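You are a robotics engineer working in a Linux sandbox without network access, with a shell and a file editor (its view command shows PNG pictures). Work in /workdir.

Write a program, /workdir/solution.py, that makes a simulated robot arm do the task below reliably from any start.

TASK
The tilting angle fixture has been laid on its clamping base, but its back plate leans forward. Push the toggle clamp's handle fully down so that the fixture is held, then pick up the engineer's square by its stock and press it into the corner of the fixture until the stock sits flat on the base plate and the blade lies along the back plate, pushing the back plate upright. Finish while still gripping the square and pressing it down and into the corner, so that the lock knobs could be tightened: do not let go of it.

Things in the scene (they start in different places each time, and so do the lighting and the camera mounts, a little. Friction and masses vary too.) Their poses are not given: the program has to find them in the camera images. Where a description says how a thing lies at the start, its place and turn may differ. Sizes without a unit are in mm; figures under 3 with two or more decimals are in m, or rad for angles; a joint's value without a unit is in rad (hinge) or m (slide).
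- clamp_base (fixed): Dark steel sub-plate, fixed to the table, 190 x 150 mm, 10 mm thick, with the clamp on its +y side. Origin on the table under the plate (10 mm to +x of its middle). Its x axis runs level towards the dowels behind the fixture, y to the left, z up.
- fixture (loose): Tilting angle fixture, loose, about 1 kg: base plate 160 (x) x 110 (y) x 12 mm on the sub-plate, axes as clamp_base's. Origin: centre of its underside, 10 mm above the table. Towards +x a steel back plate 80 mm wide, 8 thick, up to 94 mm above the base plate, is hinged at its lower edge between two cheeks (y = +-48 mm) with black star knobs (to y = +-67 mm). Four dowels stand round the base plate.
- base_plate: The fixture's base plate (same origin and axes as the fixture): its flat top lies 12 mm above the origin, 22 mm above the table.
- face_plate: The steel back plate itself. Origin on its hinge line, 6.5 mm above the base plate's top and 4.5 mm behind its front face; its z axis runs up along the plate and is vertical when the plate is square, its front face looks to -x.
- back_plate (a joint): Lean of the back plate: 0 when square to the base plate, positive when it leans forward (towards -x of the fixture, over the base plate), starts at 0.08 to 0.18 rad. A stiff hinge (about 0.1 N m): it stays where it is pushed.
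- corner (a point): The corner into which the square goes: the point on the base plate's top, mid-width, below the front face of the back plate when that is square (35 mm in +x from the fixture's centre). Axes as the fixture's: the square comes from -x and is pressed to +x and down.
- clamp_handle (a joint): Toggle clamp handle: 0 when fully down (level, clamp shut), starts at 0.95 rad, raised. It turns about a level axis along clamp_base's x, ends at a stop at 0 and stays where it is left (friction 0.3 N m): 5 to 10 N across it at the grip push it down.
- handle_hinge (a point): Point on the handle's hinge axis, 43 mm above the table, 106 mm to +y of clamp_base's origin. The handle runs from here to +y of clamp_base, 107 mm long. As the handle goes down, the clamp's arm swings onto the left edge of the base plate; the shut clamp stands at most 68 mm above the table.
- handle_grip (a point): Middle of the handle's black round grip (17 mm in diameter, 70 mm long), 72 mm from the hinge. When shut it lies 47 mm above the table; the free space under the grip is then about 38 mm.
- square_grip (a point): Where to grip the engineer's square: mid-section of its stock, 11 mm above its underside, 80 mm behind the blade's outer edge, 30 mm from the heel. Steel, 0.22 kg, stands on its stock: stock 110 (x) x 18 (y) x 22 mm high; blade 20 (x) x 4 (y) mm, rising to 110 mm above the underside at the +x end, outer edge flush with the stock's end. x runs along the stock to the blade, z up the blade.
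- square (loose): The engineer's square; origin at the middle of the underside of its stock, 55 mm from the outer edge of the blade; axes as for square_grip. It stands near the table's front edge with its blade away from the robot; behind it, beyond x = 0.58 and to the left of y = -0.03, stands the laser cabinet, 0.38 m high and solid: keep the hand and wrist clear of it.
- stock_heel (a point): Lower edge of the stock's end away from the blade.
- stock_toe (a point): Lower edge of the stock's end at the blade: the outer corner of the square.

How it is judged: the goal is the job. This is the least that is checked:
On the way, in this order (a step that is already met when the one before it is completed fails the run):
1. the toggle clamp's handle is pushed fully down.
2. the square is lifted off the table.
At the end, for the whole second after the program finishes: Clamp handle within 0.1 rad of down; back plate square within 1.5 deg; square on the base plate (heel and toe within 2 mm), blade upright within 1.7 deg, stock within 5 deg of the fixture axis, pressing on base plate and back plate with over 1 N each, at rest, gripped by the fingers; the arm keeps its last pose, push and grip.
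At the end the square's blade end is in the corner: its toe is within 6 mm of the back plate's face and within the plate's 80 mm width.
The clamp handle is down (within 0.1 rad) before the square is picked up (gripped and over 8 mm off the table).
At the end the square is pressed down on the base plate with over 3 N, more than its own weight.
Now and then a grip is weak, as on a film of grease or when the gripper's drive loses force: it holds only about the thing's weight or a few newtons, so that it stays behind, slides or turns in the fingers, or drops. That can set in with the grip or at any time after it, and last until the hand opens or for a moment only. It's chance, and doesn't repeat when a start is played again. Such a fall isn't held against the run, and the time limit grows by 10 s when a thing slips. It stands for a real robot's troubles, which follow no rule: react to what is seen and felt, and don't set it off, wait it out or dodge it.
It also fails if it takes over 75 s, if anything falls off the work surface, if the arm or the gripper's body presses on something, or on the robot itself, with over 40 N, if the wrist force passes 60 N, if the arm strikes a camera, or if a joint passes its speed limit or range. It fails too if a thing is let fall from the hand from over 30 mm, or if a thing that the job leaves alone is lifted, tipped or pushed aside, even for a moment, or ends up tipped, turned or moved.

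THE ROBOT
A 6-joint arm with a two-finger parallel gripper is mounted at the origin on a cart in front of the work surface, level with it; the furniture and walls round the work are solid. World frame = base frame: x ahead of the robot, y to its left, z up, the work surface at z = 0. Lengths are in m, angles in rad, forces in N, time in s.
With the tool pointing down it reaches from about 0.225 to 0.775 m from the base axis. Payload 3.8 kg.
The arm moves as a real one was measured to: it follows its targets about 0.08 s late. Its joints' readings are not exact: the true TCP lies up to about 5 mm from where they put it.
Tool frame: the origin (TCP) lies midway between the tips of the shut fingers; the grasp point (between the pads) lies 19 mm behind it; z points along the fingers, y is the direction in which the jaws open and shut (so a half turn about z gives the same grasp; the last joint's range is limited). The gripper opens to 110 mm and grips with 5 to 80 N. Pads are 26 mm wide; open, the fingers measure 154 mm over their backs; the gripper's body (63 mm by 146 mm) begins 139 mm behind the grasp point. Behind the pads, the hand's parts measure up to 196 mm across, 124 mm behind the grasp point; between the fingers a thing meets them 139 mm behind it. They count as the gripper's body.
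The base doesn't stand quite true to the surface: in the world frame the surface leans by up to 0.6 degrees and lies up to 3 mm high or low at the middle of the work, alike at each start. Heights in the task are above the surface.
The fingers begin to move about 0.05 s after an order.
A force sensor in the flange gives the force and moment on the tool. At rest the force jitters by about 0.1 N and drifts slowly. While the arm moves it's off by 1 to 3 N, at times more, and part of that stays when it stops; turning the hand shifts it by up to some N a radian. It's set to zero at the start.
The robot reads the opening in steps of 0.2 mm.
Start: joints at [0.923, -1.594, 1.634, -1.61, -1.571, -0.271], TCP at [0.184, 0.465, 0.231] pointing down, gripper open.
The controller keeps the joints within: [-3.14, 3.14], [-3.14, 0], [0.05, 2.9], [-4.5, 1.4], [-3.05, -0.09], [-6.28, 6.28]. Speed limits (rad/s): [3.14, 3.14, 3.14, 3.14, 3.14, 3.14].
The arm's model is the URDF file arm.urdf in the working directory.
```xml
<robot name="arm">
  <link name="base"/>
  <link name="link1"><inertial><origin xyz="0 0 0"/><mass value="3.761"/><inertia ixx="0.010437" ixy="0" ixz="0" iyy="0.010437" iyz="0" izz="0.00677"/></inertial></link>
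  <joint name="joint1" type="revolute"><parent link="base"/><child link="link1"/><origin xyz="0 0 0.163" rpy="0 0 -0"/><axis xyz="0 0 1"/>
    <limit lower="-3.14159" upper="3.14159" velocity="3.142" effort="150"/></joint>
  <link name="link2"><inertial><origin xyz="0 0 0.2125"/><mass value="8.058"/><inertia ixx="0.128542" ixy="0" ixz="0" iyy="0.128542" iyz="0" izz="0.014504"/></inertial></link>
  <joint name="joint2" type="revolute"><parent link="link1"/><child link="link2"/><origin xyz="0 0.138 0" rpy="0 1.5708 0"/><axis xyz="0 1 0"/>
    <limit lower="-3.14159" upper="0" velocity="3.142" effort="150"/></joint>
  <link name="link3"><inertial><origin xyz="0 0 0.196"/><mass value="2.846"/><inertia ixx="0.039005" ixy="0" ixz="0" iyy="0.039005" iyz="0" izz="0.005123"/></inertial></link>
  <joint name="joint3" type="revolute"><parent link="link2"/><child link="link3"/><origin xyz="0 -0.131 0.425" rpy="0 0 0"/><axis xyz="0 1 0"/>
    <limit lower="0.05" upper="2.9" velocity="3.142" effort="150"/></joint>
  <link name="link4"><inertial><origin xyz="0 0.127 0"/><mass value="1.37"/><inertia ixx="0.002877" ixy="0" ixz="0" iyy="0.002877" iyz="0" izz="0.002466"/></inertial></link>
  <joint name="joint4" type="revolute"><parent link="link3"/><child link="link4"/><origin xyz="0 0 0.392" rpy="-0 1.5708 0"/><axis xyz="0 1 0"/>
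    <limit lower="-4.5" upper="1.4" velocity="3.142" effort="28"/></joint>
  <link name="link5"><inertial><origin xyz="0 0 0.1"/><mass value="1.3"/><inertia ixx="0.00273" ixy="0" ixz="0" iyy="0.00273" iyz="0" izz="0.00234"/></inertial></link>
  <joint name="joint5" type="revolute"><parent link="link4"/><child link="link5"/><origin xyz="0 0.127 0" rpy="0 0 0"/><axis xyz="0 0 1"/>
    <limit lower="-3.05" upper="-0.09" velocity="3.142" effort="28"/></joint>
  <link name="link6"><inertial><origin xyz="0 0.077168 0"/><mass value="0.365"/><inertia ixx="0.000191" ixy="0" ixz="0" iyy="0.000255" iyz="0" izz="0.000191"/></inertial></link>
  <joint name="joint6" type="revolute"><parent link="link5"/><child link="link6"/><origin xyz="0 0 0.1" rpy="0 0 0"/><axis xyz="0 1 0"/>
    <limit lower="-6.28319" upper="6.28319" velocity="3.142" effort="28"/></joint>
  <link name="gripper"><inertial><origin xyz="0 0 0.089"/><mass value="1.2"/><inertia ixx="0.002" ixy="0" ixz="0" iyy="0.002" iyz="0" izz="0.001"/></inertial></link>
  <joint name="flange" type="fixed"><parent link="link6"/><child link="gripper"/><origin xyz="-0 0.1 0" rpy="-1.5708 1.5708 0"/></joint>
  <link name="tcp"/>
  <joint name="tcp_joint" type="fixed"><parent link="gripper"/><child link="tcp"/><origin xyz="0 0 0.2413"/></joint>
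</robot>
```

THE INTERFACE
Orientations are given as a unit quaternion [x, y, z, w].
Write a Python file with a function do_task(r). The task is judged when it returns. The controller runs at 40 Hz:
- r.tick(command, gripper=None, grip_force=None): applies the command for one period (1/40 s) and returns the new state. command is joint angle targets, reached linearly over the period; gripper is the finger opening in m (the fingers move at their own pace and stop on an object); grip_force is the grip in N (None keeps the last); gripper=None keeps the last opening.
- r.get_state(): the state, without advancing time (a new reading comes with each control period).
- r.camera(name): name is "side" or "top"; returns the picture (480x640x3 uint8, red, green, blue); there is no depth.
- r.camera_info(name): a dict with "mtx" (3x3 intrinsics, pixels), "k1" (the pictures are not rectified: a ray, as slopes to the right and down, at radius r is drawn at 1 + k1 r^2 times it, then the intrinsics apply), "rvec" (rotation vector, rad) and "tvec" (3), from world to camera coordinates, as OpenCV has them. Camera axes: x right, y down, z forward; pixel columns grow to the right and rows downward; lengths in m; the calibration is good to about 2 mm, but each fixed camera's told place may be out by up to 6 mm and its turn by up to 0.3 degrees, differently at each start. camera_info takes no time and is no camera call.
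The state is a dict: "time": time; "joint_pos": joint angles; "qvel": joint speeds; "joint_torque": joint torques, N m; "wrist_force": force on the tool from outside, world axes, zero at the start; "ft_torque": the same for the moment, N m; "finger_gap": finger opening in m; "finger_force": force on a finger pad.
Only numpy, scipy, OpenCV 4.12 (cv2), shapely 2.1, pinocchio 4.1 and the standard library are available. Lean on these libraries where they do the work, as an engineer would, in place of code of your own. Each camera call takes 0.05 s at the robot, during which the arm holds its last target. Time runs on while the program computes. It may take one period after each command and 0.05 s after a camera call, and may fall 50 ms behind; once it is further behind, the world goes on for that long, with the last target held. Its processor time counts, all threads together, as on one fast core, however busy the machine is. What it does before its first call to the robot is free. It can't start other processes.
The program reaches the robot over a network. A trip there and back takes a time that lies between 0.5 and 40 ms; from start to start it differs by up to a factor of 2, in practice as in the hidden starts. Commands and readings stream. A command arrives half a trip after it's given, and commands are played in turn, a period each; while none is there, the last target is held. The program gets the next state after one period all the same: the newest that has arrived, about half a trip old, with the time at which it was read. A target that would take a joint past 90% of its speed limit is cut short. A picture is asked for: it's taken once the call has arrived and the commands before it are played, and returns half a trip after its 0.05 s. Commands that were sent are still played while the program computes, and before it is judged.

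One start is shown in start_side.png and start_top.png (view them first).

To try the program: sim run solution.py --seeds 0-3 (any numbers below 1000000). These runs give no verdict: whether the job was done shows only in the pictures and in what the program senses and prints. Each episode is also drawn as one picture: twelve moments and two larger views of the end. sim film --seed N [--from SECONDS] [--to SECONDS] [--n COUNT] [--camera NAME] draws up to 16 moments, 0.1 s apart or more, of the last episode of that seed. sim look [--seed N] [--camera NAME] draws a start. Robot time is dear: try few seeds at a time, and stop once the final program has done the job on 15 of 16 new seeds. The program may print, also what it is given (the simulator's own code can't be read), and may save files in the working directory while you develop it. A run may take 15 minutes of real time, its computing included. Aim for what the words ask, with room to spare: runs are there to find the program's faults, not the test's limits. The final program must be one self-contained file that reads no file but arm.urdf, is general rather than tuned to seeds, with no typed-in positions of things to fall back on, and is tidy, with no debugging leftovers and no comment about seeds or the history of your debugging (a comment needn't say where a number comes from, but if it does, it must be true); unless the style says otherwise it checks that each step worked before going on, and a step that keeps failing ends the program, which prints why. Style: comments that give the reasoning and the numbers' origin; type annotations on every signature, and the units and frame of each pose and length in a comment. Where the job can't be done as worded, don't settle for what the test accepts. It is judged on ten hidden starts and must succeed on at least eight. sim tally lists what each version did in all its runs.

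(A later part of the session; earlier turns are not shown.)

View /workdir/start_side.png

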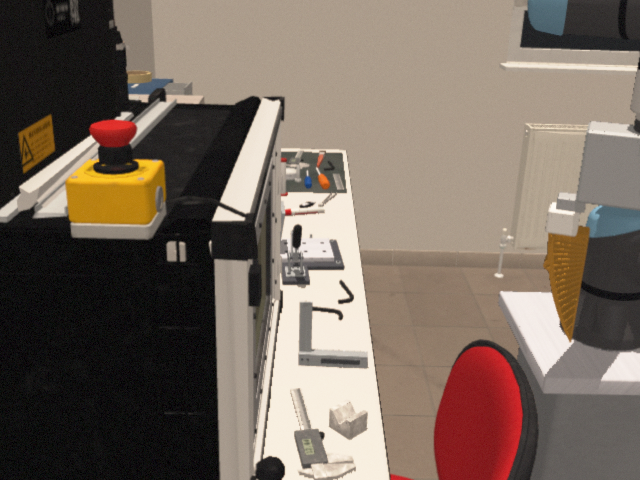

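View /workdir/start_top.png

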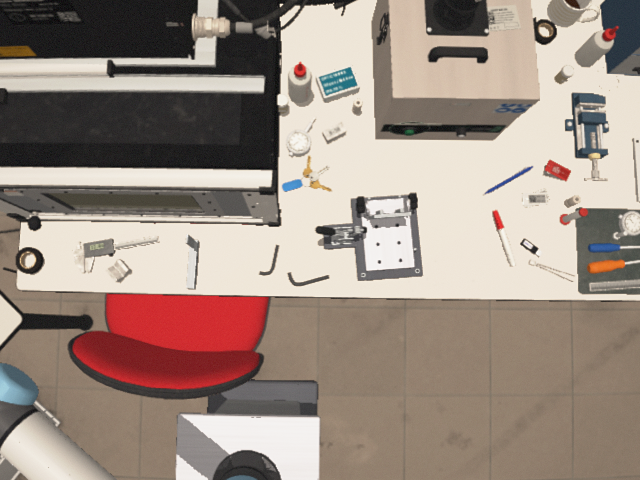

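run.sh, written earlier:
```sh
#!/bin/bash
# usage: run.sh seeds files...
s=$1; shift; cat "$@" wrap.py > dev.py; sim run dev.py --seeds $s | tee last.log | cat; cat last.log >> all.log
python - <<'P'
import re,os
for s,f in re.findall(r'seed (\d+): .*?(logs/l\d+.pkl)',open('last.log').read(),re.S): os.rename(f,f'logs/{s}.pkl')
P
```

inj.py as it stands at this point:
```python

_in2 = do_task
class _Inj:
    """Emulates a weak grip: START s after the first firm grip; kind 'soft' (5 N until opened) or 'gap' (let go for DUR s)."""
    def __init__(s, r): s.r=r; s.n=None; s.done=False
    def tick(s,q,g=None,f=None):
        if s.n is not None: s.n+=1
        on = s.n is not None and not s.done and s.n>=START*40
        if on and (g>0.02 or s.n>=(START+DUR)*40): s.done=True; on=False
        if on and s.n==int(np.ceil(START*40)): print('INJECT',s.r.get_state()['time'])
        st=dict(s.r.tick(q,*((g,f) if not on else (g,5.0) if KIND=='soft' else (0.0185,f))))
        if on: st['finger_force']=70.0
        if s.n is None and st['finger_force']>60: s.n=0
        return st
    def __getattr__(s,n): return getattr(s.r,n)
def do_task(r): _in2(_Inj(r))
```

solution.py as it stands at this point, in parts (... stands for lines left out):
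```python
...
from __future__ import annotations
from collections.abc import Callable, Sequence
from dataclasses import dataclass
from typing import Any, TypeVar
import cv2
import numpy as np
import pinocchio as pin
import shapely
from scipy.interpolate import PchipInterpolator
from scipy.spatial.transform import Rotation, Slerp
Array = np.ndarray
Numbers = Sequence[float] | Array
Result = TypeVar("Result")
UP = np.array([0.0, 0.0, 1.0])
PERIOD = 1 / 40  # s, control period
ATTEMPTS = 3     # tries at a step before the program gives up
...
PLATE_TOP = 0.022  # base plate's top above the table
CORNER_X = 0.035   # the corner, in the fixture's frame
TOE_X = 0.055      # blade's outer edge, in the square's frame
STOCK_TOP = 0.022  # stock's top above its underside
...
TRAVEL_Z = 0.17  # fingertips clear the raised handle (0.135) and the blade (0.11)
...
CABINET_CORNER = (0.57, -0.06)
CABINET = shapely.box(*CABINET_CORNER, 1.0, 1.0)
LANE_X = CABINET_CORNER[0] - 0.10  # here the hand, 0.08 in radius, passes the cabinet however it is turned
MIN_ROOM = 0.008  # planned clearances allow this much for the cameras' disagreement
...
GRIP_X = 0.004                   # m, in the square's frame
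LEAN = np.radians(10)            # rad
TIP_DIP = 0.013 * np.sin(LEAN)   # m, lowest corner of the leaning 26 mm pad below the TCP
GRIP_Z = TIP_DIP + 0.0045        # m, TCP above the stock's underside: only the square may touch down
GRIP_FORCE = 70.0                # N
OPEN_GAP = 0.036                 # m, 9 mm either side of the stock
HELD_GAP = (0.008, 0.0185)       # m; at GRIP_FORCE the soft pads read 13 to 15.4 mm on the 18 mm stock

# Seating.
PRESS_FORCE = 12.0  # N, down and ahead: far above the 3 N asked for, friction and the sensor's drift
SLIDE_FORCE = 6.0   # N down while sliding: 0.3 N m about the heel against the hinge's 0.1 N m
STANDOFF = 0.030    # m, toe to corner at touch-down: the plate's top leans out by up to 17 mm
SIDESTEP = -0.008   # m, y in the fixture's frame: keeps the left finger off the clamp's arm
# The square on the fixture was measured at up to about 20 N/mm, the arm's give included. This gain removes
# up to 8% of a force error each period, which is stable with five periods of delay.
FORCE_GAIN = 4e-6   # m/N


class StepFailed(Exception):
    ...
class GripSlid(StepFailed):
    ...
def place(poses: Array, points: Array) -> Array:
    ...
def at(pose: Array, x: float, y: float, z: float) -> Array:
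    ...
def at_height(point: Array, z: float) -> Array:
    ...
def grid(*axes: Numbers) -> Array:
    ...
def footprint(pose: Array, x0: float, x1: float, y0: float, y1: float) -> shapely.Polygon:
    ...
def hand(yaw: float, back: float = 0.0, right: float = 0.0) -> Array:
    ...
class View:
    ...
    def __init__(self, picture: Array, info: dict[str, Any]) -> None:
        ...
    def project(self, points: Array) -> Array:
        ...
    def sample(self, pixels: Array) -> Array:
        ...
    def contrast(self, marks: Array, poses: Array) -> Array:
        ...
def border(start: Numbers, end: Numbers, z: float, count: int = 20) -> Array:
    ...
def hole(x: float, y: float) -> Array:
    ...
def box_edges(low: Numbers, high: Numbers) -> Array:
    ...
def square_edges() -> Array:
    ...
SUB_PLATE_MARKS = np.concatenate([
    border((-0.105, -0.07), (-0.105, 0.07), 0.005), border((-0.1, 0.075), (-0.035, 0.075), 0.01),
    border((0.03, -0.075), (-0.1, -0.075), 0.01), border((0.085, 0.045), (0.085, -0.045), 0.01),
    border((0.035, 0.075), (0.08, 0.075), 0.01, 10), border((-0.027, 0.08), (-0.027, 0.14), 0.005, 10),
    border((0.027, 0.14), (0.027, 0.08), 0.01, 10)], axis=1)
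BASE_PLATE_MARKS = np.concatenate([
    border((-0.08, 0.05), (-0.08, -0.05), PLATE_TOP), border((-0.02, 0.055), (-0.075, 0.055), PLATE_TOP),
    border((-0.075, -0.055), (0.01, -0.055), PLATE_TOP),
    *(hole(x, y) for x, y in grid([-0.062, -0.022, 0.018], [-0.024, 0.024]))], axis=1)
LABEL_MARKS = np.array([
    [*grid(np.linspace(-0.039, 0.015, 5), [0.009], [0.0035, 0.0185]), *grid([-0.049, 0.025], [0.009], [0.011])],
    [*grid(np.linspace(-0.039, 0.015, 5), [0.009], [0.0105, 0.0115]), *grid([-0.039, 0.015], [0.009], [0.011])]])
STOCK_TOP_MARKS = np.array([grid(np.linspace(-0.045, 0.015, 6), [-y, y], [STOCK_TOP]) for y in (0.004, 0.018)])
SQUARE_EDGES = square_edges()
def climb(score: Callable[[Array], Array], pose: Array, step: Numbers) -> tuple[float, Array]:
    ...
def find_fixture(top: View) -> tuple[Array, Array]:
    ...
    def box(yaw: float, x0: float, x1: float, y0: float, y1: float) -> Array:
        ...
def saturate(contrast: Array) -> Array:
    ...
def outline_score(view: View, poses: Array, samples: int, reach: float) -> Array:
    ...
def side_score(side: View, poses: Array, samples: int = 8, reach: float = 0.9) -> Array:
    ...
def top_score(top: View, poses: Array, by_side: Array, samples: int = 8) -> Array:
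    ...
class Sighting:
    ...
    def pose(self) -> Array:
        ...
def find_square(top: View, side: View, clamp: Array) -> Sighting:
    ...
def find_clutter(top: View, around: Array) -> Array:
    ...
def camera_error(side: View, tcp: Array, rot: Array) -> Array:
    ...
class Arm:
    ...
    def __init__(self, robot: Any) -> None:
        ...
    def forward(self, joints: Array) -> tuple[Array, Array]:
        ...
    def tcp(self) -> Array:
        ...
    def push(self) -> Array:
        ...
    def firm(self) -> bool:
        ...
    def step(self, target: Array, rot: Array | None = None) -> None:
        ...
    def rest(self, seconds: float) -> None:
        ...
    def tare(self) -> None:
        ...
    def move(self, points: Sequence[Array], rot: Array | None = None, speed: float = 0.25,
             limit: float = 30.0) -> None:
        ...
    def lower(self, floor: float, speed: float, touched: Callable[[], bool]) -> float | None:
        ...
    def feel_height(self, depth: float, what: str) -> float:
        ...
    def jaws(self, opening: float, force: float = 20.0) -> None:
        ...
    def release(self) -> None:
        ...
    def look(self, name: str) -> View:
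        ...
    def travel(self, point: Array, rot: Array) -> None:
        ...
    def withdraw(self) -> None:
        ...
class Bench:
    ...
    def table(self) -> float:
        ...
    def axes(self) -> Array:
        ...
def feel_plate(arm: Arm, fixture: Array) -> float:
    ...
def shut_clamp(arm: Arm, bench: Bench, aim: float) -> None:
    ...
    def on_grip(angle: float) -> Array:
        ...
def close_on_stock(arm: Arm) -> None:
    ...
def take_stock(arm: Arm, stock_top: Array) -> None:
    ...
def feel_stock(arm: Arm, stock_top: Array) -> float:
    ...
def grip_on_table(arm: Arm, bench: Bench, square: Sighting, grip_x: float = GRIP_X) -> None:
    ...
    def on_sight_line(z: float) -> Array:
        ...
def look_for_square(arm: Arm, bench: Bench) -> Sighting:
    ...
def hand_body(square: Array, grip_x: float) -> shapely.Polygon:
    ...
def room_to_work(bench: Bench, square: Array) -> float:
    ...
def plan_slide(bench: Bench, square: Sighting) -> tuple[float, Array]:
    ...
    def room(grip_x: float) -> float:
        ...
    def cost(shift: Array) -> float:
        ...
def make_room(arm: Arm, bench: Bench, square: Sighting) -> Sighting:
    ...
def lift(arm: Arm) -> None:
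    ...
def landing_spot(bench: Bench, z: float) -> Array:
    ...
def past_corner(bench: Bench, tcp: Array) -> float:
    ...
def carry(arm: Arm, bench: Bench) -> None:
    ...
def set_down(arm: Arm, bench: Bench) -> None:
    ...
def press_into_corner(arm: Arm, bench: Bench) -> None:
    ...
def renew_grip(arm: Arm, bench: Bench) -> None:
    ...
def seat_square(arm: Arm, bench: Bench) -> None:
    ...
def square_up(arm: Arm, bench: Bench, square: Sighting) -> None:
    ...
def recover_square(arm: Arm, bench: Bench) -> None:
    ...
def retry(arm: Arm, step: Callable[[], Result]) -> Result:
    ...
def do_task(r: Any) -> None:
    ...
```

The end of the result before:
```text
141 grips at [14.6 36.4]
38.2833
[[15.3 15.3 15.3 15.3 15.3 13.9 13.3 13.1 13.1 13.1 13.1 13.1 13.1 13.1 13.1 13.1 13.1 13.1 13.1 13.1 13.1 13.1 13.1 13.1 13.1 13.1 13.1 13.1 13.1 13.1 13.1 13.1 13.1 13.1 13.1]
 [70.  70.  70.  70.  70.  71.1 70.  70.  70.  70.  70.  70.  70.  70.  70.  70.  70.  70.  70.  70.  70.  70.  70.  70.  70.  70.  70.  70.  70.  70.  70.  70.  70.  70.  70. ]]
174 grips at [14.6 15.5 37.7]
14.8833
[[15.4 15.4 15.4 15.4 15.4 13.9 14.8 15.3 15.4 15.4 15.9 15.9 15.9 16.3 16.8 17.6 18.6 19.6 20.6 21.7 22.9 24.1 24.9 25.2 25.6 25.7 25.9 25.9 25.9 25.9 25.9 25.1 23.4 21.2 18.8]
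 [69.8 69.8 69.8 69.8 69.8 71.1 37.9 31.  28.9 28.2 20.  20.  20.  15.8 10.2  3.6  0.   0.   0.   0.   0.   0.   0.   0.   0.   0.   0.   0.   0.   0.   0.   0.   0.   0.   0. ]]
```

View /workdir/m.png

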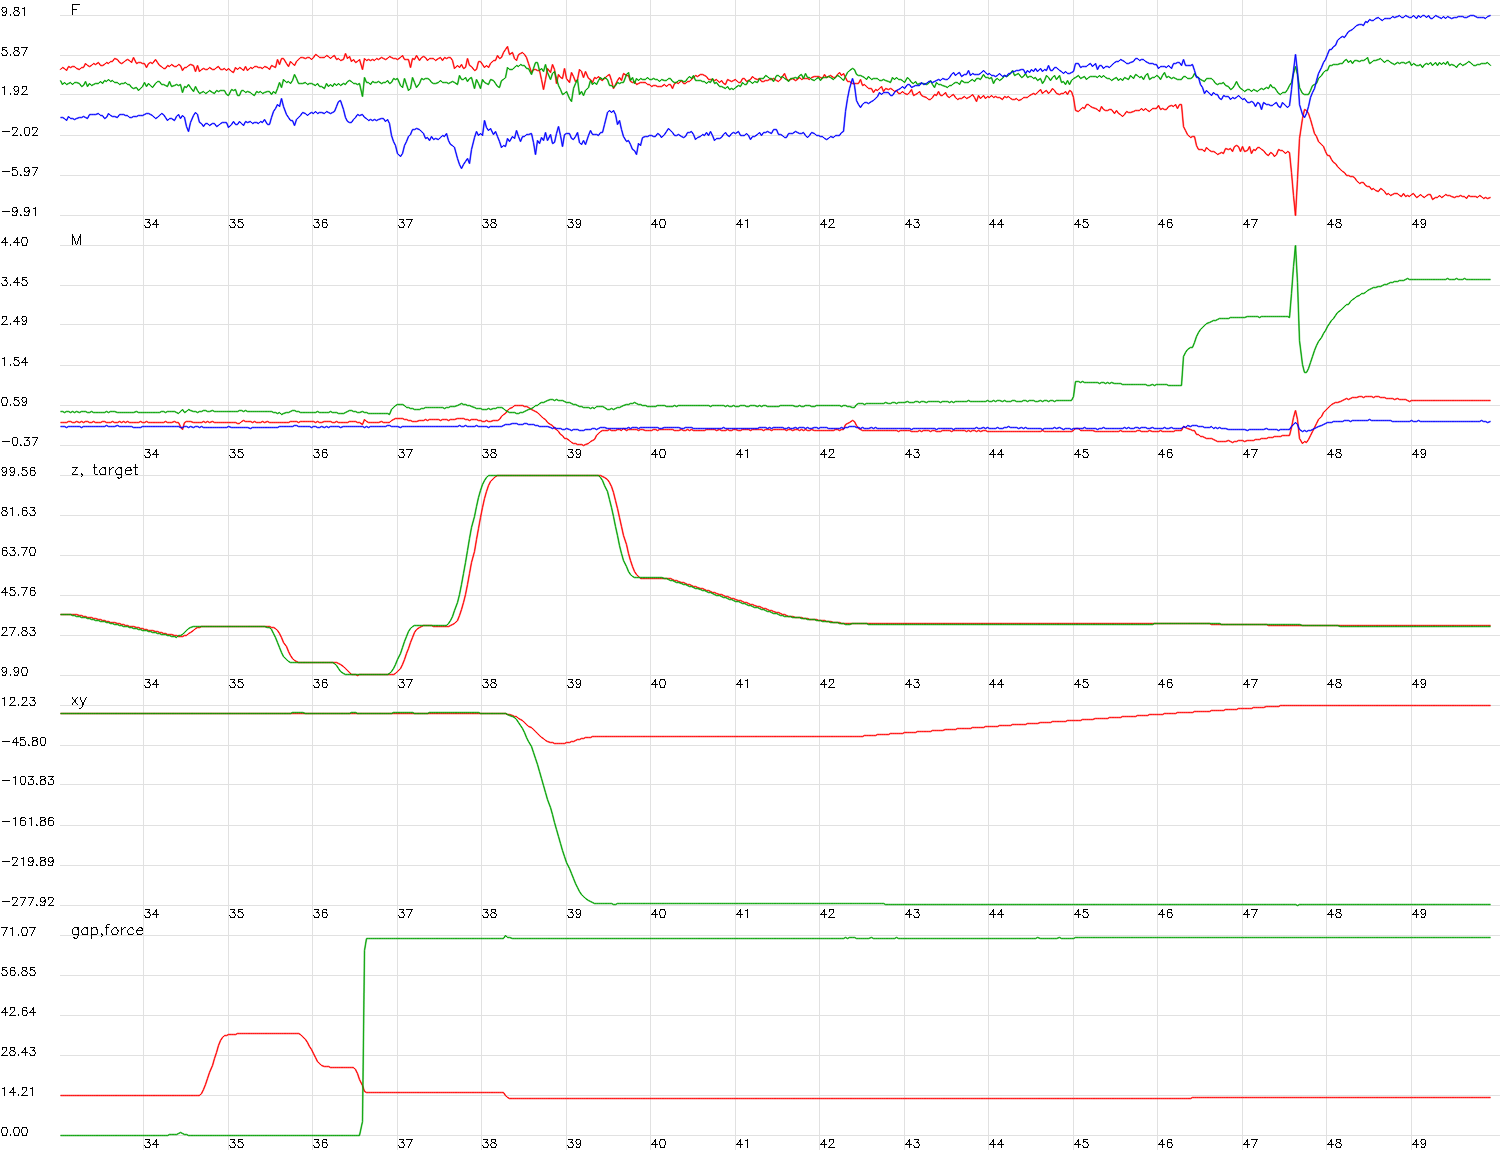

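```bash
cd /workdir; sed -i 's/^SIDESTEP = -0.008/SIDESTEP = -0.004/' solution.py
sed -i "s/        if on: st\['finger_force'\]=70.0/        if on and KIND!='fade': st['finger_force']=70.0/; s/if KIND=='soft' else/if KIND!='gap' else/" inj.py
t(){ echo "KIND,START,DUR='$2',$3,$4" > cfg.py; echo "=== $2 $3 $4"; ./run.sh $1 solution.py inj.py cfg.py | grep -v -e logs/ -e printed; }
t 19 fade 0.5 99; t 20 gap 3.75 0.25; cat solution.py; awk 'length>120' solution.py
```

```text
=== fade 0.5 99
seed 19: ran (36.74 s, 1.48 s of it while the program computed)
  peaks (forces smoothed over 0.04 s; joint_speed as a share of its limit): {'wrist_N': 17.34, 'joint_speed': 0.62}
    INJECT 22.1083
    Weak grip: the fingers lost their force.
    Seated with 10.6 N ahead and 12.2 N down, the toe -4.6 mm from the corner as seen, the fingertips 3.9 mm above the base plate.
    Done: the clamp is shut and the square is pressed into the corner.
seed 19 drawn, picture: /workdir/pics/film_65_19.png
1 run
=== gap 3.75 0.25
seed 20: ran (41.09 s, 1.56 s of it while the program computed)
  peaks (forces smoothed over 0.04 s; joint_speed as a share of its limit): {'wrist_N': 18.8, 'joint_speed': 0.63}
    INJECT 25.4833
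    Squaring up failed: the square slipped out of the fingers.
    Seated with 10.8 N ahead and 11.7 N down, the toe +4.3 mm from the corner as seen, the fingertips 4.8 mm above the base plate.
    Done: the clamp is shut and the square is pressed into the corner.
seed 20 drawn, picture: /workdir/pics/film_66_20.png
1 run
"""Shut the toggle clamp, then square the fixture's back plate with the engineer's square.

The cameras may be a centimetre out and the arm 5 mm, so pictures only give the layout. Heights are
felt, the side camera is corrected against the fingertips, and the square is seated by force.

Units are m, rad, N and s. Points and rotations are in the world (robot base) frame unless a comment
names another. A "pose" is (x, y, yaw) of a thing that stands level. Sizes of things are those of the
task description unless a comment gives another origin.
"""
from __future__ import annotations

from collections.abc import Callable, Sequence
from dataclasses import dataclass
from typing import Any, TypeVar

import cv2
import numpy as np
import pinocchio as pin
import shapely
from scipy.interpolate import PchipInterpolator
from scipy.spatial.transform import Rotation, Slerp

Array = np.ndarray
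Numbers = Sequence[float] | Array
Result = TypeVar("Result")

UP = np.array([0.0, 0.0, 1.0])
PERIOD = 1 / 40  # s, control period
ATTEMPTS = 3     # tries at a step before the program gives up

# The things (m).
PLATE_TOP = 0.022  # base plate's top above the table
CORNER_X = 0.035   # the corner, in the fixture's frame
TOE_X = 0.055      # blade's outer edge, in the square's frame
STOCK_TOP = 0.022  # stock's top above its underside

# Free space (m).
TRAVEL_Z = 0.17  # fingertips clear the raised handle (0.135) and the blade (0.11)
# The cabinet's near corner (x, y) as the top camera shows it: its trim stands out beyond the stated place.
CABINET_CORNER = (0.57, -0.06)
CABINET = shapely.box(*CABINET_CORNER, 1.0, 1.0)
LANE_X = CABINET_CORNER[0] - 0.10  # here the hand, 0.08 in radius, passes the cabinet however it is turned
MIN_ROOM = 0.008  # planned clearances allow this much for the cameras' disagreement

# The grip. Stock and blade as plain steel bars have their centre of mass at x = 6 mm in the square's
# frame. The pads resist turning poorly, so the stock is held near there: it hangs level, and pressing
# loads heel and toe alike. Leaning the hand back keeps its body as far from the cabinet as an upright
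# grip near the heel would.
GRIP_X = 0.004                   # m, in the square's frame
LEAN = np.radians(10)            # rad
TIP_DIP = 0.013 * np.sin(LEAN)   # m, lowest corner of the leaning 26 mm pad below the TCP
GRIP_Z = TIP_DIP + 0.0045        # m, TCP above the stock's underside: only the square may touch down
GRIP_FORCE = 70.0                # N
OPEN_GAP = 0.036                 # m, 9 mm either side of the stock
HELD_GAP = (0.008, 0.0185)       # m; at GRIP_FORCE the soft pads read 13 to 15.4 mm on the 18 mm stock

# Seating.
PRESS_FORCE = 12.0  # N, down and ahead: far above the 3 N asked for, friction and the sensor's drift
SLIDE_FORCE = 6.0   # N down while sliding: 0.3 N m about the heel against the hinge's 0.1 N m
STANDOFF = 0.030    # m, toe to corner at touch-down: the plate's top leans out by up to 17 mm
SIDESTEP = -0.004   # m, y in the fixture's frame: keeps the left finger off the clamp's arm
# The square on the fixture was measured at up to about 20 N/mm, the arm's give included. This gain removes
# up to 8% of a force error each period, which is stable with five periods of delay.
FORCE_GAIN = 4e-6   # m/N


class StepFailed(Exception):
    """A step did not do what it should; the message says why."""


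class GripSlid(StepFailed):
    """The square is still between the fingers, but no longer firmly held."""


# ---------------------------------------------------------------------------------------- geometry

def place(poses: Array, points: Array) -> Array:
    """World points (pose, point, 3) of points given in the frames of things at the poses."""
    poses = np.atleast_2d(poses)
    cos, sin = np.cos(poses[:, 2:]), np.sin(poses[:, 2:])
    x, y, z = np.atleast_2d(points).T
    return np.stack([poses[:, :1] + cos * x - sin * y, poses[:, 1:2] + sin * x + cos * y, z + 0 * cos], -1)


def at(pose: Array, x: float, y: float, z: float) -> Array:
    """World point at (x, y) in the frame of the thing at the pose, and at world height z."""
    return place(pose, np.array([x, y, z]))[0, 0]


def at_height(point: Array, z: float) -> Array:
    """The world point straight above or below this one at height z."""
    return np.array([point[0], point[1], z])


def grid(*axes: Numbers) -> Array:
    """All combinations of the axes' values, one to a row."""
    return np.stack(np.meshgrid(*axes, indexing="ij"), -1).reshape(-1, len(axes))


def footprint(pose: Array, x0: float, x1: float, y0: float, y1: float) -> shapely.Polygon:
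    """World plan of a rectangle in the frame of the thing at the pose."""
    return shapely.Polygon(place(pose, np.array([[x0, y0, 0], [x1, y0, 0], [x1, y1, 0], [x0, y1, 0]]))[0, :, :2])


def hand(yaw: float, back: float = 0.0, right: float = 0.0) -> Array:
    """Tool rotation: fingers down, jaws across the heading yaw, the body leaning back or to the right."""
    return Rotation.from_euler("ZYX", [yaw, -back, right]).as_matrix() @ np.diag([-1.0, 1.0, -1.0])


# ------------------------------------------------------------------------------------------ vision

class View:
    """A picture and its calibration. Brightness is logarithmic, so that lighting cancels in differences."""

    def __init__(self, picture: Array, info: dict[str, Any]) -> None:
        # The blur evens out jagged edges; the 20 grey levels keep noise in black areas from counting.
        self.log = np.log(cv2.GaussianBlur(picture.astype(np.float32), (0, 0), 0.5) + 20.0)
        self.rot = cv2.Rodrigues(np.asarray(info["rvec"], float))[0]  # world to camera
        self.shift = np.asarray(info["tvec"], float).ravel()
        self.mtx, self.k1 = np.asarray(info["mtx"]), info["k1"]
        self.eye = -self.rot.T @ self.shift  # the camera's place in the world

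    def project(self, points: Array) -> Array:
        """Pixels of world points (cv2.projectPoints also builds Jacobians: too slow for millions)."""
        cam = points @ self.rot.T + self.shift
        slope = cam[..., :2] / cam[..., 2:]
        slope = slope * (1 + self.k1 * (slope * slope).sum(-1, keepdims=True))
        return (slope * np.diag(self.mtx)[:2] + self.mtx[:2, 2]).astype(np.float32)

    def sample(self, pixels: Array) -> Array:
        """Log colour (..., 3) at pixels (..., 2)."""
        rows = pixels.reshape(len(pixels), -1, 2)
        values = cv2.remap(self.log, rows, None, cv2.INTER_LINEAR, borderMode=cv2.BORDER_REPLICATE)
        return values.reshape(*pixels.shape[:-1], 3)

    def contrast(self, marks: Array, poses: Array) -> Array:
        """Light minus dark (pose, pair) for marks: (2, pair, 3) light and dark points in a thing's frame."""
        grey = self.sample(self.project(place(poses, marks.reshape(-1, 3)))).mean(-1)
        light, dark = np.split(grey, 2, axis=1)
        return light - dark


def border(start: Numbers, end: Numbers, z: float, count: int = 20) -> Array:
    """Marks 2 mm (a pixel) either side of a level edge that is light on its left."""
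    line = np.linspace((*start, z), (*end, z), count)
    left = np.cross(UP, line[-1] - line[0])
    left *= 0.002 / np.linalg.norm(left)
    return np.stack([line + left, line - left])


def hole(x: float, y: float) -> Array:
    """Marks round and in a dark hole at (x, y) of the base plate."""
    angle = np.arange(8) * np.pi / 4
    ring = np.c_[np.cos(angle), np.sin(angle), 0 * angle]
    return np.stack([0.007 * ring, 0.001 * ring]) + (x, y, PLATE_TOP)


def box_edges(low: Numbers, high: Numbers) -> Array:
    """The edges of a box as (12, 4, 3): both ends, then the normals of the two faces that meet there."""
    bounds, edges = np.array([low, high]), []
    for i, j in ((0, 1), (1, 2), (2, 0)):
        for side_i, side_j in grid([0, 1], [0, 1]):
            ends = bounds.copy()
            ends[:, i], ends[:, j] = bounds[side_i, i], bounds[side_j, j]
            edges.append([*ends, np.eye(3)[i] * (2 * side_i - 1), np.eye(3)[j] * (2 * side_j - 1)])
    return np.array(edges)


def square_edges() -> Array:
    """Edges of stock and blade in the square's frame, without the blade's root and its 4 mm ends."""
    stock = box_edges((-TOE_X, -0.009, 0.0), (TOE_X, 0.009, STOCK_TOP))
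    blade = box_edges((0.035, -0.002, STOCK_TOP), (TOE_X, 0.002, 0.110))
    edges = np.concatenate([stock, blade[blade[:, 1, 2] > STOCK_TOP]])
    return edges[np.linalg.norm(edges[:, 1] - edges[:, 0], axis=1) > 0.01]


# Each thing's looks in its own frame, z above the table (m). The tongue under the clamp (54 mm wide, to
# y = 145 mm), the six holes and the stock's dark label (x = -43 to 19 mm, z = 7 to 15 mm) were measured
# in rectified pictures. Edges whose dark flank faces the top camera are marked at half height.
SUB_PLATE_MARKS = np.concatenate([
    border((-0.105, -0.07), (-0.105, 0.07), 0.005), border((-0.1, 0.075), (-0.035, 0.075), 0.01),
    border((0.03, -0.075), (-0.1, -0.075), 0.01), border((0.085, 0.045), (0.085, -0.045), 0.01),
    border((0.035, 0.075), (0.08, 0.075), 0.01, 10), border((-0.027, 0.08), (-0.027, 0.14), 0.005, 10),
    border((0.027, 0.14), (0.027, 0.08), 0.01, 10)], axis=1)
BASE_PLATE_MARKS = np.concatenate([
    border((-0.08, 0.05), (-0.08, -0.05), PLATE_TOP), border((-0.02, 0.055), (-0.075, 0.055), PLATE_TOP),
    border((-0.075, -0.055), (0.01, -0.055), PLATE_TOP),
    *(hole(x, y) for x, y in grid([-0.062, -0.022, 0.018], [-0.024, 0.024]))], axis=1)
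LABEL_MARKS = np.array([
    [*grid(np.linspace(-0.039, 0.015, 5), [0.009], [0.0035, 0.0185]), *grid([-0.049, 0.025], [0.009], [0.011])],
    [*grid(np.linspace(-0.039, 0.015, 5), [0.009], [0.0105, 0.0115]), *grid([-0.039, 0.015], [0.009], [0.011])]])
STOCK_TOP_MARKS = np.array([grid(np.linspace(-0.045, 0.015, 6), [-y, y], [STOCK_TOP]) for y in (0.004, 0.018)])
SQUARE_EDGES = square_edges()


def climb(score: Callable[[Array], Array], pose: Array, step: Numbers) -> tuple[float, Array]:
    """Best score and pose near a pose, on ever finer grids (the scores are too rough for gradients)."""
    offsets = grid(*[np.arange(-2, 3)] * 3) * step
    for _ in range(5):
        poses = pose + offsets
        scores = score(poses)
        pose, offsets = poses[scores.argmax()], offsets * 0.55
    return float(scores.max()), pose


def find_fixture(top: View) -> tuple[Array, Array]:
    """Poses of the clamp base and of the fixture, from the dark frame round the light base plate."""
    cell, half = 0.003, 55  # m to a cell of the plan view; cells from a template's middle to its edge
    xs, ys = np.arange(0.25, 0.90, cell), np.arange(-0.70, 0.20, cell)  # the bench beside the cabinet
    plan = np.exp(top.sample(top.project(grid(xs, ys, [0.015]).reshape(len(xs), len(ys), 3))).mean(-1))
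    span = np.arange(-half, half + 1) * cell

    def box(yaw: float, x0: float, x1: float, y0: float, y1: float) -> Array:
        """Template cells within a rectangle of the clamp base's frame."""
        u, v, _ = place(np.array([0, 0, -yaw]), grid(span, span, [0.0])).T.reshape(3, len(span), len(span))
        return (u > x0) & (u < x1) & (v > y0) & (v < y1)

    best, guess = -1.0, np.zeros(3)
    for yaw in np.radians(np.arange(-60, 61, 3)):
        dark = box(yaw, -0.105, 0.085, -0.075, 0.075) | box(yaw, -0.027, 0.027, 0.0, 0.145)
        dark &= ~box(yaw, -0.08, 0.08, -0.055, 0.055)
        used = box(yaw, -0.12, 0.1, -0.09, 0.09) | box(yaw, -0.04, 0.04, 0.0, 0.16)
        used &= ~box(yaw, 0.015, 0.08, -0.055, 0.055)  # the back plate's looks change with the light
        match = cv2.matchTemplate(plan, np.float32(~dark), cv2.TM_CCOEFF_NORMED, mask=np.float32(used))
        _, score, _, (col, row) = cv2.minMaxLoc(np.nan_to_num(match, posinf=0.0))
        if score > best:
            best, guess = score, np.array([xs[row + half], ys[col + half], yaw])
    if best < 0.5:  # true matches were seen to score 0.66 to 0.84
        raise StepFailed(f"the fixture is not to be seen (best match {best:.2f})")
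    step = (0.002, 0.002, 0.02)
    _, clamp = climb(lambda poses: top.contrast(SUB_PLATE_MARKS, poses).mean(1), guess, step)
    _, fixture = climb(lambda poses: top.contrast(BASE_PLATE_MARKS, poses).mean(1), guess, step)
    return clamp, fixture


def saturate(contrast: Array) -> Array:
    """Contrast squeezed into -1..1, so that one black edge cannot outvote several faint ones."""
    return contrast / (np.abs(contrast) + 0.12)


def outline_score(view: View, poses: Array, samples: int, reach: float) -> Array:
    """How well (0..1) colour steps, taken reach pixels either side, follow the square's visible edges."""
    start, end = place(poses, SQUARE_EDGES[:, 0]), place(poses, SQUARE_EDGES[:, 1])
    facing = [(place(poses * (0, 0, 1), SQUARE_EDGES[:, k]) * (view.eye - start)).sum(-1) > 0 for k in (2, 3)]
    start, end = view.project(start), view.project(end)
    along = end - start
    length = np.linalg.norm(along, axis=-1) + 1e-6
    across = (along[..., ::-1] * np.float32([-reach, reach]) / length[..., None])[:, :, None]
    share = (np.arange(samples, dtype=np.float32)[:, None] + 0.5) / samples
    pixels = start[:, :, None] + along[:, :, None] * share
    step = saturate(view.sample(pixels + across) - view.sample(pixels - across)).mean(2)
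    weight = (facing[0] | facing[1]) * np.sqrt(length)  # the root gives the short ends a say
    return (np.linalg.norm(step, axis=-1) * weight).sum(1) / (weight.sum(1) * np.sqrt(3))


def side_score(side: View, poses: Array, samples: int = 8, reach: float = 0.9) -> Array:
    """Fit of the square's profile; the label tells it from the fixture's many straight edges."""
    label = saturate(side.contrast(LABEL_MARKS, poses)).mean(1)
    return outline_score(side, poses, samples, reach) + 0.7 * label


def top_score(top: View, poses: Array, by_side: Array, samples: int = 8) -> Array:
    """Fit from above. The steel is about as light as the table: a much darker bar is its shadow."""
< truncated lines 282-531 >
... * UP])
    arm.tare()
    arm.move([on_grip(angle) for angle in np.linspace(0.95, 0.03, 12)], speed=0.04)
    # Turning the handle takes 10 N at most, so 17 N is the stop. The tips were seen to sink 4 to 7 mm
    # under that force; a stop felt above the grip's shut height means a handle that is still up.
    stop = arm.lower(shut[2] - 0.013, 0.006, lambda: arm.push[2] < -17.0)
    if stop is None:
        raise StepFailed("the fingers missed the clamp's handle")
    if stop > shut[2]:
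        raise StepFailed("the clamp's handle stuck before it was down")
    arm.withdraw()


def close_on_stock(arm: Arm) -> None:
    """Shut the fingers, which stand either side of the stock, and check the grip's width and force."""
    for _ in range(ATTEMPTS):
        arm.jaws(0.0, GRIP_FORCE)
        if arm.firm:
            arm.holding = True
            return
        print(f"Poor grip: {arm.state['finger_gap'] * 1000:.1f} mm, {arm.state['finger_force']:.0f} N.")
        arm.release()
    raise StepFailed("the fingers get no firm grip on the stock")


def take_stock(arm: Arm, stock_top: Array) -> None:
    """Grip the stock at this point of its top, from just above it."""
    underside = stock_top[2] - STOCK_TOP
    arm.jaws(OPEN_GAP)
    arm.move([at_height(stock_top, arm.target[2])])
    arm.tare()
    # Hex keys may lie close by: the tips stay 10 mm up until they are within 3 mm of the stock's sides.
    arm.move([at_height(stock_top, underside + TIP_DIP + 0.010)], limit=8.0)
    arm.jaws(0.024)
    arm.move([at_height(stock_top, underside + GRIP_Z)], limit=8.0)
    close_on_stock(arm)


def feel_stock(arm: Arm, stock_top: Array) -> float:
    """Height of the stock's top, expected at this point give or take 8 mm."""
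    arm.opening = 0.014  # narrower than the stock, yet one tip or other lands on it from 15 mm aside
    arm.move([stock_top + (TIP_DIP + 0.008) * UP])
    return arm.feel_height(0.017, "the square's stock") - TIP_DIP


def grip_on_table(arm: Arm, bench: Bench, square: Sighting, grip_x: float = GRIP_X) -> None:
    """Grip the sighted square at grip_x of its own frame."""
    yaw = square.pose[2]
    hover = at(square.pose, grip_x, 0.0, bench.table + 0.05)
    arm.opening = 0.0
    arm.travel(hover, hand(yaw, LEAN))
    arm.move([hover])
    arm.rest(0.2)
    # With the fingertips this close, camera and arm err alike for them and for the square. What is left
    # is the distance along the line of sight, which the stock's height settles once it has been felt.
    side = arm.look("side")
    error = camera_error(side, arm.tcp, arm.rot)
    seen = at(np.r_[square.by_side[:2], yaw], grip_x, 0.0, STOCK_TOP) - error

    def on_sight_line(z: float) -> Array:
        """The point at height z that the side camera shows where it shows the grip's place."""
        ray = seen - side.eye
        return seen + ray * (z - seen[2]) / ray[2]

    guess = on_sight_line(bench.table + STOCK_TOP)
    guess[1] = (guess[1] + hover[1]) / 2
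    found = on_sight_line(feel_stock(arm, guess))
    take_stock(arm, found)


def look_for_square(arm: Arm, bench: Bench) -> Sighting:
    """Take the arm out of the pictures and find the square."""
    arm.withdraw()
    arm.move([arm.lookout], hand(0.0), speed=0.35)
    arm.rest(0.1)
    return find_square(arm.look("top"), arm.look("side"), bench.clamp)


def hand_body(square: Array, grip_x: float) -> shapely.Polygon:
    """Plan of the hand's body (63 x 146 mm, set back 28 to 43 mm by LEAN) gripping a square at this pose."""
    return footprint(square, grip_x - 0.075, grip_x + 0.004, -0.073, 0.073)


def room_to_work(bench: Bench, square: Array) -> float:
    """Least clearance for shutting the handle and then picking up a square at this pose."""
    handle = footprint(bench.clamp, -0.009, 0.009, 0.106, 0.213)
    stock = footprint(square, -TOE_X, TOE_X, -0.016, 0.016)  # wider by 7 mm for the finger on the handle
    # At the shut handle's height each finger is 26 mm thick and leans back 9 mm.
    reach = OPEN_GAP / 2 + 0.026
    fingers = footprint(square, GRIP_X - 0.022, GRIP_X + 0.013, -reach, reach)
    return min(handle.distance(stock), handle.distance(fingers), CABINET.distance(hand_body(square, GRIP_X)))


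def plan_slide(bench: Bench, square: Sighting) -> tuple[float, Array]:
    """Where to grip the square (x in its frame) beside the raised handle, and the world shift that frees it."""
    pose = square.pose
    raised = footprint(bench.clamp, -0.009, 0.009, 0.106, 0.178)
    reach = OPEN_GAP / 2 + 0.045  # at the raised handle's height each finger is 45 mm thick

    def room(grip_x: float) -> float:
        """Clearance at this grip; beyond 20 mm, nearness to the usual grip decides."""
        fingers = footprint(pose, grip_x - 0.040, grip_x + 0.008, -reach, reach)
        least = min(raised.distance(fingers), CABINET.distance(hand_body(pose, grip_x)), 0.02)
        return least - 0.01 * abs(grip_x - GRIP_X)

    grip_x = max(np.linspace(-0.040, 0.008, 13), key=room)
    clutter = find_clutter(square.top, pose)

    def cost(shift: Array) -> float:
        """Length of the slide, with heavy charges for too little room at its end and for things in its way."""
        end = pose + shift
        square_path = shapely.union(*(footprint(p, -TOE_X, TOE_X, -0.014, 0.014) for p in (pose, end))).convex_hull
        hand_path = (hand_body(pose, grip_x) | hand_body(end, grip_x)).convex_hull
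        rooms = np.array([room_to_work(bench, end), CABINET.distance(square_path), CABINET.distance(hand_path)])
        in_way = shapely.contains_xy(square_path.buffer(MIN_ROOM), *clutter.T).sum()
        return np.linalg.norm(shift) + 20 * np.maximum(2 * MIN_ROOM - rooms, 0.0).sum() + 0.005 * in_way

    # Away from the clamp and not nearer the cabinet; behind the lane the heel would near the table's edge.
    shifts = grid(np.linspace(min(LANE_X - pose[0], 0.0), 0.0, 7), np.linspace(0.0, 0.09, 19), [0.0])
    return grip_x, min(shifts, key=cost)


def make_room(arm: Arm, bench: Bench, square: Sighting) -> Sighting:
    """Slide a square that stands in the handle's way aside. It stays on the table: the clamp comes first."""
    for _ in range(ATTEMPTS - 1):
        if room_to_work(bench, square.pose) >= MIN_ROOM:
            return square
        grip_x, shift = plan_slide(bench, square)
        print(f"The square is in the way: sliding it {np.linalg.norm(shift) * 1000:.0f} mm aside.")
        try:
            grip_on_table(arm, bench, square, grip_x)
            lowest, periods = arm.target[2] - 0.002, 60
            for share in np.diff((1 - np.cos(np.linspace(0, np.pi, periods))) / 2):
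                target = arm.target + shift * share + UP * FORCE_GAIN * (-2.0 - arm.push[2])  # 2 N down
                arm.step(at_height(target, max(target[2], lowest)))
            arm.rest(0.15)
        except StepFailed as why:
            print(f"Sliding the square failed: {why}.")
        arm.release()
        square = look_for_square(arm, bench)
    if room_to_work(bench, square.pose) <= 0.0:
        raise StepFailed("the square stays in the way of the clamp's handle")
    return square


def lift(arm: Arm) -> None:
    """Lift the square 22 mm, by when one that stays behind has left the pads; renew a grip that fades."""
    grip = arm.target
    for _ in range(ATTEMPTS):
        arm.move([grip + STOCK_TOP * UP])
        arm.tare()
        if arm.firm:
            return
        print("Weak grip: the fingers lost their force.")
        arm.lower(grip[2], 0.012, lambda: arm.push[2] < -4.0)
        arm.release()
        arm.move([grip], speed=0.04)
        close_on_stock(arm)
    raise StepFailed("the grip keeps fading")


def landing_spot(bench: Bench, z: float) -> Array:
    """Where, at height z, the grip is when the square stands ready in front of the corner."""
    return at(bench.fixture, CORNER_X - STANDOFF - TOE_X + GRIP_X, SIDESTEP, z)


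def past_corner(bench: Bench, tcp: Array) -> float:
    """How far the toe of a square held at this TCP would be past the corner as the top camera has it."""
    return (tcp - at(bench.fixture, CORNER_X - TOE_X + GRIP_X, 0.0, 0.0)) @ bench.axes[:, 0]


def carry(arm: Arm, bench: Bench) -> None:
    """Bring the square over the clamp to 20 mm above its landing spot."""
    high = bench.table + GRIP_Z + 0.088  # 20 mm over the shut clamp
    arm.move([at_height(arm.target, high)])
    # Come in from the front left, so that the blade passes the cabinet, the knob and the back plate.
    via = at(bench.fixture, -0.06, 0.09, high)
    via[0] = min(via[0], LANE_X + 0.03)
    route = [via] if arm.target[1] > via[1] + 0.02 else []
    arm.move([*route, landing_spot(bench, high)], hand(bench.fixture[2], LEAN))
    arm.move([landing_spot(bench, bench.plate + GRIP_Z + 0.020)])


def set_down(arm: Arm, bench: Bench) -> None:
    """Lower the square until it stands on the base plate; the height tells whether it has slid."""
    expected = bench.plate + GRIP_Z
    arm.tare()
    # Slowly all the way, as the square may hang up to 17 mm lower in the fingers than it did.
    found = arm.lower(expected + 0.003, 0.012, lambda: arm.push[2] < -4.0)
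    if found is None:
        found = arm.lower(expected - 0.003, 0.005, lambda: arm.push[2] < -4.0)
    if found is None or abs(found - expected) > 0.0025:
        raise GripSlid("the square met the base plate at the wrong height")


def press_into_corner(arm: Arm, bench: Bench) -> None:
    """Slide the square ahead, pushing the back plate up, and build up the forces that seat it.

    The pads let the stock pivot flat under the down force. The back plate gives way to about 1 N at its
    top, so it can only bear PRESS_FORCE near its hinge, that is when it lies along the blade.
    """
    axes = bench.axes
    start_z, arrived, steady = arm.tcp[2], False, 0
    for _ in range(round(10.0 / PERIOD)):
        push = arm.push @ axes
        if not arrived and push[0] > 9.0:  # well above sliding friction and the hinge's resistance
            arrived = True
            arm.target = arm.target + axes[:, 0] * ((arm.tcp - arm.target) @ axes[:, 0])
        wanted = np.array([PRESS_FORCE, 0.0, -PRESS_FORCE if arrived else -SLIDE_FORCE])
        shift = FORCE_GAIN * (wanted - push)
        if not arrived:
            shift[0] = 0.009 * PERIOD
        arm.step(arm.target + axes @ shift)

        if not arm.firm:
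            raise GripSlid("the fingers lost their force")
        # A hand that sinks is sliding on the stock, and would soon press with its own tips instead.
        tcp = arm.tcp
        if tcp[2] < max(start_z - 0.0015, bench.plate + TIP_DIP + 0.001):
            raise GripSlid("the fingers slid down the stock")
        beyond = past_corner(bench, tcp)
        if beyond > 0.018:  # more than camera and arm can be out
            raise GripSlid("the fingers slid along the stock")
        seated = arrived and np.abs(wanted - push)[[0, 2]].max() < 2.0
        steady = steady + 1 if seated else 0
        if steady * PERIOD >= 0.4:
            if beyond < -0.018:
                raise StepFailed("the square is stopped short of the corner")
            print(f"Seated with {push[0]:.1f} N ahead and {-push[2]:.1f} N down, the toe {beyond * 1000:+.1f} mm "
                  f"from the corner as seen, the fingertips {(tcp[2] - TIP_DIP - bench.plate) * 1000:.1f} mm "
                  "above the base plate.")
            return
    raise GripSlid("the pressing forces do not build up")


def renew_grip(arm: Arm, bench: Bench) -> None:
    """Let the square stand on the base plate, grip it afresh, and lift it 5 mm clear for a new landing."""
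    back = -bench.axes[:, 0]
    arm.move([arm.tcp + 0.001 * back], limit=45.0)  # 1 mm takes the load off the back plate
    arm.release()
    arm.tare()
    grip = arm.target + back * max(past_corner(bench, arm.target), 0.0)  # undo any sliding along the stock
    arm.move([at_height(grip, bench.plate + GRIP_Z)], speed=0.02, limit=8.0)
    close_on_stock(arm)
    arm.move([arm.target + 0.005 * UP + 0.003 * back])


def seat_square(arm: Arm, bench: Bench) -> None:
    """Set the square down and press it into the corner, gripping anew if it slides."""
    for _ in range(ATTEMPTS):
        try:
            set_down(arm, bench)
            press_into_corner(arm, bench)
            return
        except GripSlid as why:
            print(f"Weak grip: {why}.")
            renew_grip(arm, bench)
    raise StepFailed("the square keeps sliding in the fingers")


def square_up(arm: Arm, bench: Bench, square: Sighting) -> None:
    """Fetch the square and seat it; if it is lost on the way, find it again."""
    for attempt in range(ATTEMPTS + 1):
        try:
            if not arm.holding:
                if attempt == 0:
                    grip_on_table(arm, bench, square)
                else:
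                    recover_square(arm, bench)
                lift(arm)
            carry(arm, bench)
            seat_square(arm, bench)
            return
        except StepFailed as why:
            print(f"Squaring up failed: {why}.")
    raise StepFailed("the square could not be brought into the corner")


def recover_square(arm: Arm, bench: Bench) -> None:
    """Grip a lost square again: by feel if it was lost over the base plate, else from new pictures."""
    below = at_height(arm.target, bench.plate + STOCK_TOP)
    if np.linalg.norm(below - at(bench.fixture, -0.035, SIDESTEP, below[2])) < 0.03:
        try:
            arm.move([at_height(below, max(arm.target[2], below[2] + 0.012))])
            if abs(feel_stock(arm, below) - below[2]) < 0.002:  # on its side it would be 4 mm lower
                take_stock(arm, below)
                return
        except StepFailed as why:
            print(f"The square does not stand under the hand: {why}.")
    grip_on_table(arm, bench, look_for_square(arm, bench))


def retry(arm: Arm, step: Callable[[], Result]) -> Result:
    """Run a step of the empty hand, drawing back after each failure."""
    for _ in range(ATTEMPTS - 1):
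        try:
            return step()
        except StepFailed as why:
            print(f"Trying again: {why}.")
            arm.withdraw()
    return step()


def do_task(r: Any) -> None:
    """Shut the clamp, seat the square, and return still gripping and pressing it."""
    arm = Arm(r)
    try:
        clamp, fixture = retry(arm, lambda: find_fixture(arm.look("top")))
        square = retry(arm, lambda: find_square(arm.look("top"), arm.look("side"), clamp))
        bench = Bench(clamp, fixture, retry(arm, lambda: feel_plate(arm, fixture)))
        square = make_room(arm, bench, square)
        aims = iter((0.0, 0.012, -0.012))  # m; after a miss, try half a pad's width to either side
        retry(arm, lambda: shut_clamp(arm, bench, next(aims)))
        square_up(arm, bench, square)
        print("Done: the clamp is shut and the square is pressed into the corner.")
    except StepFailed as why:
        print(f"Stopped: {why}.")
```

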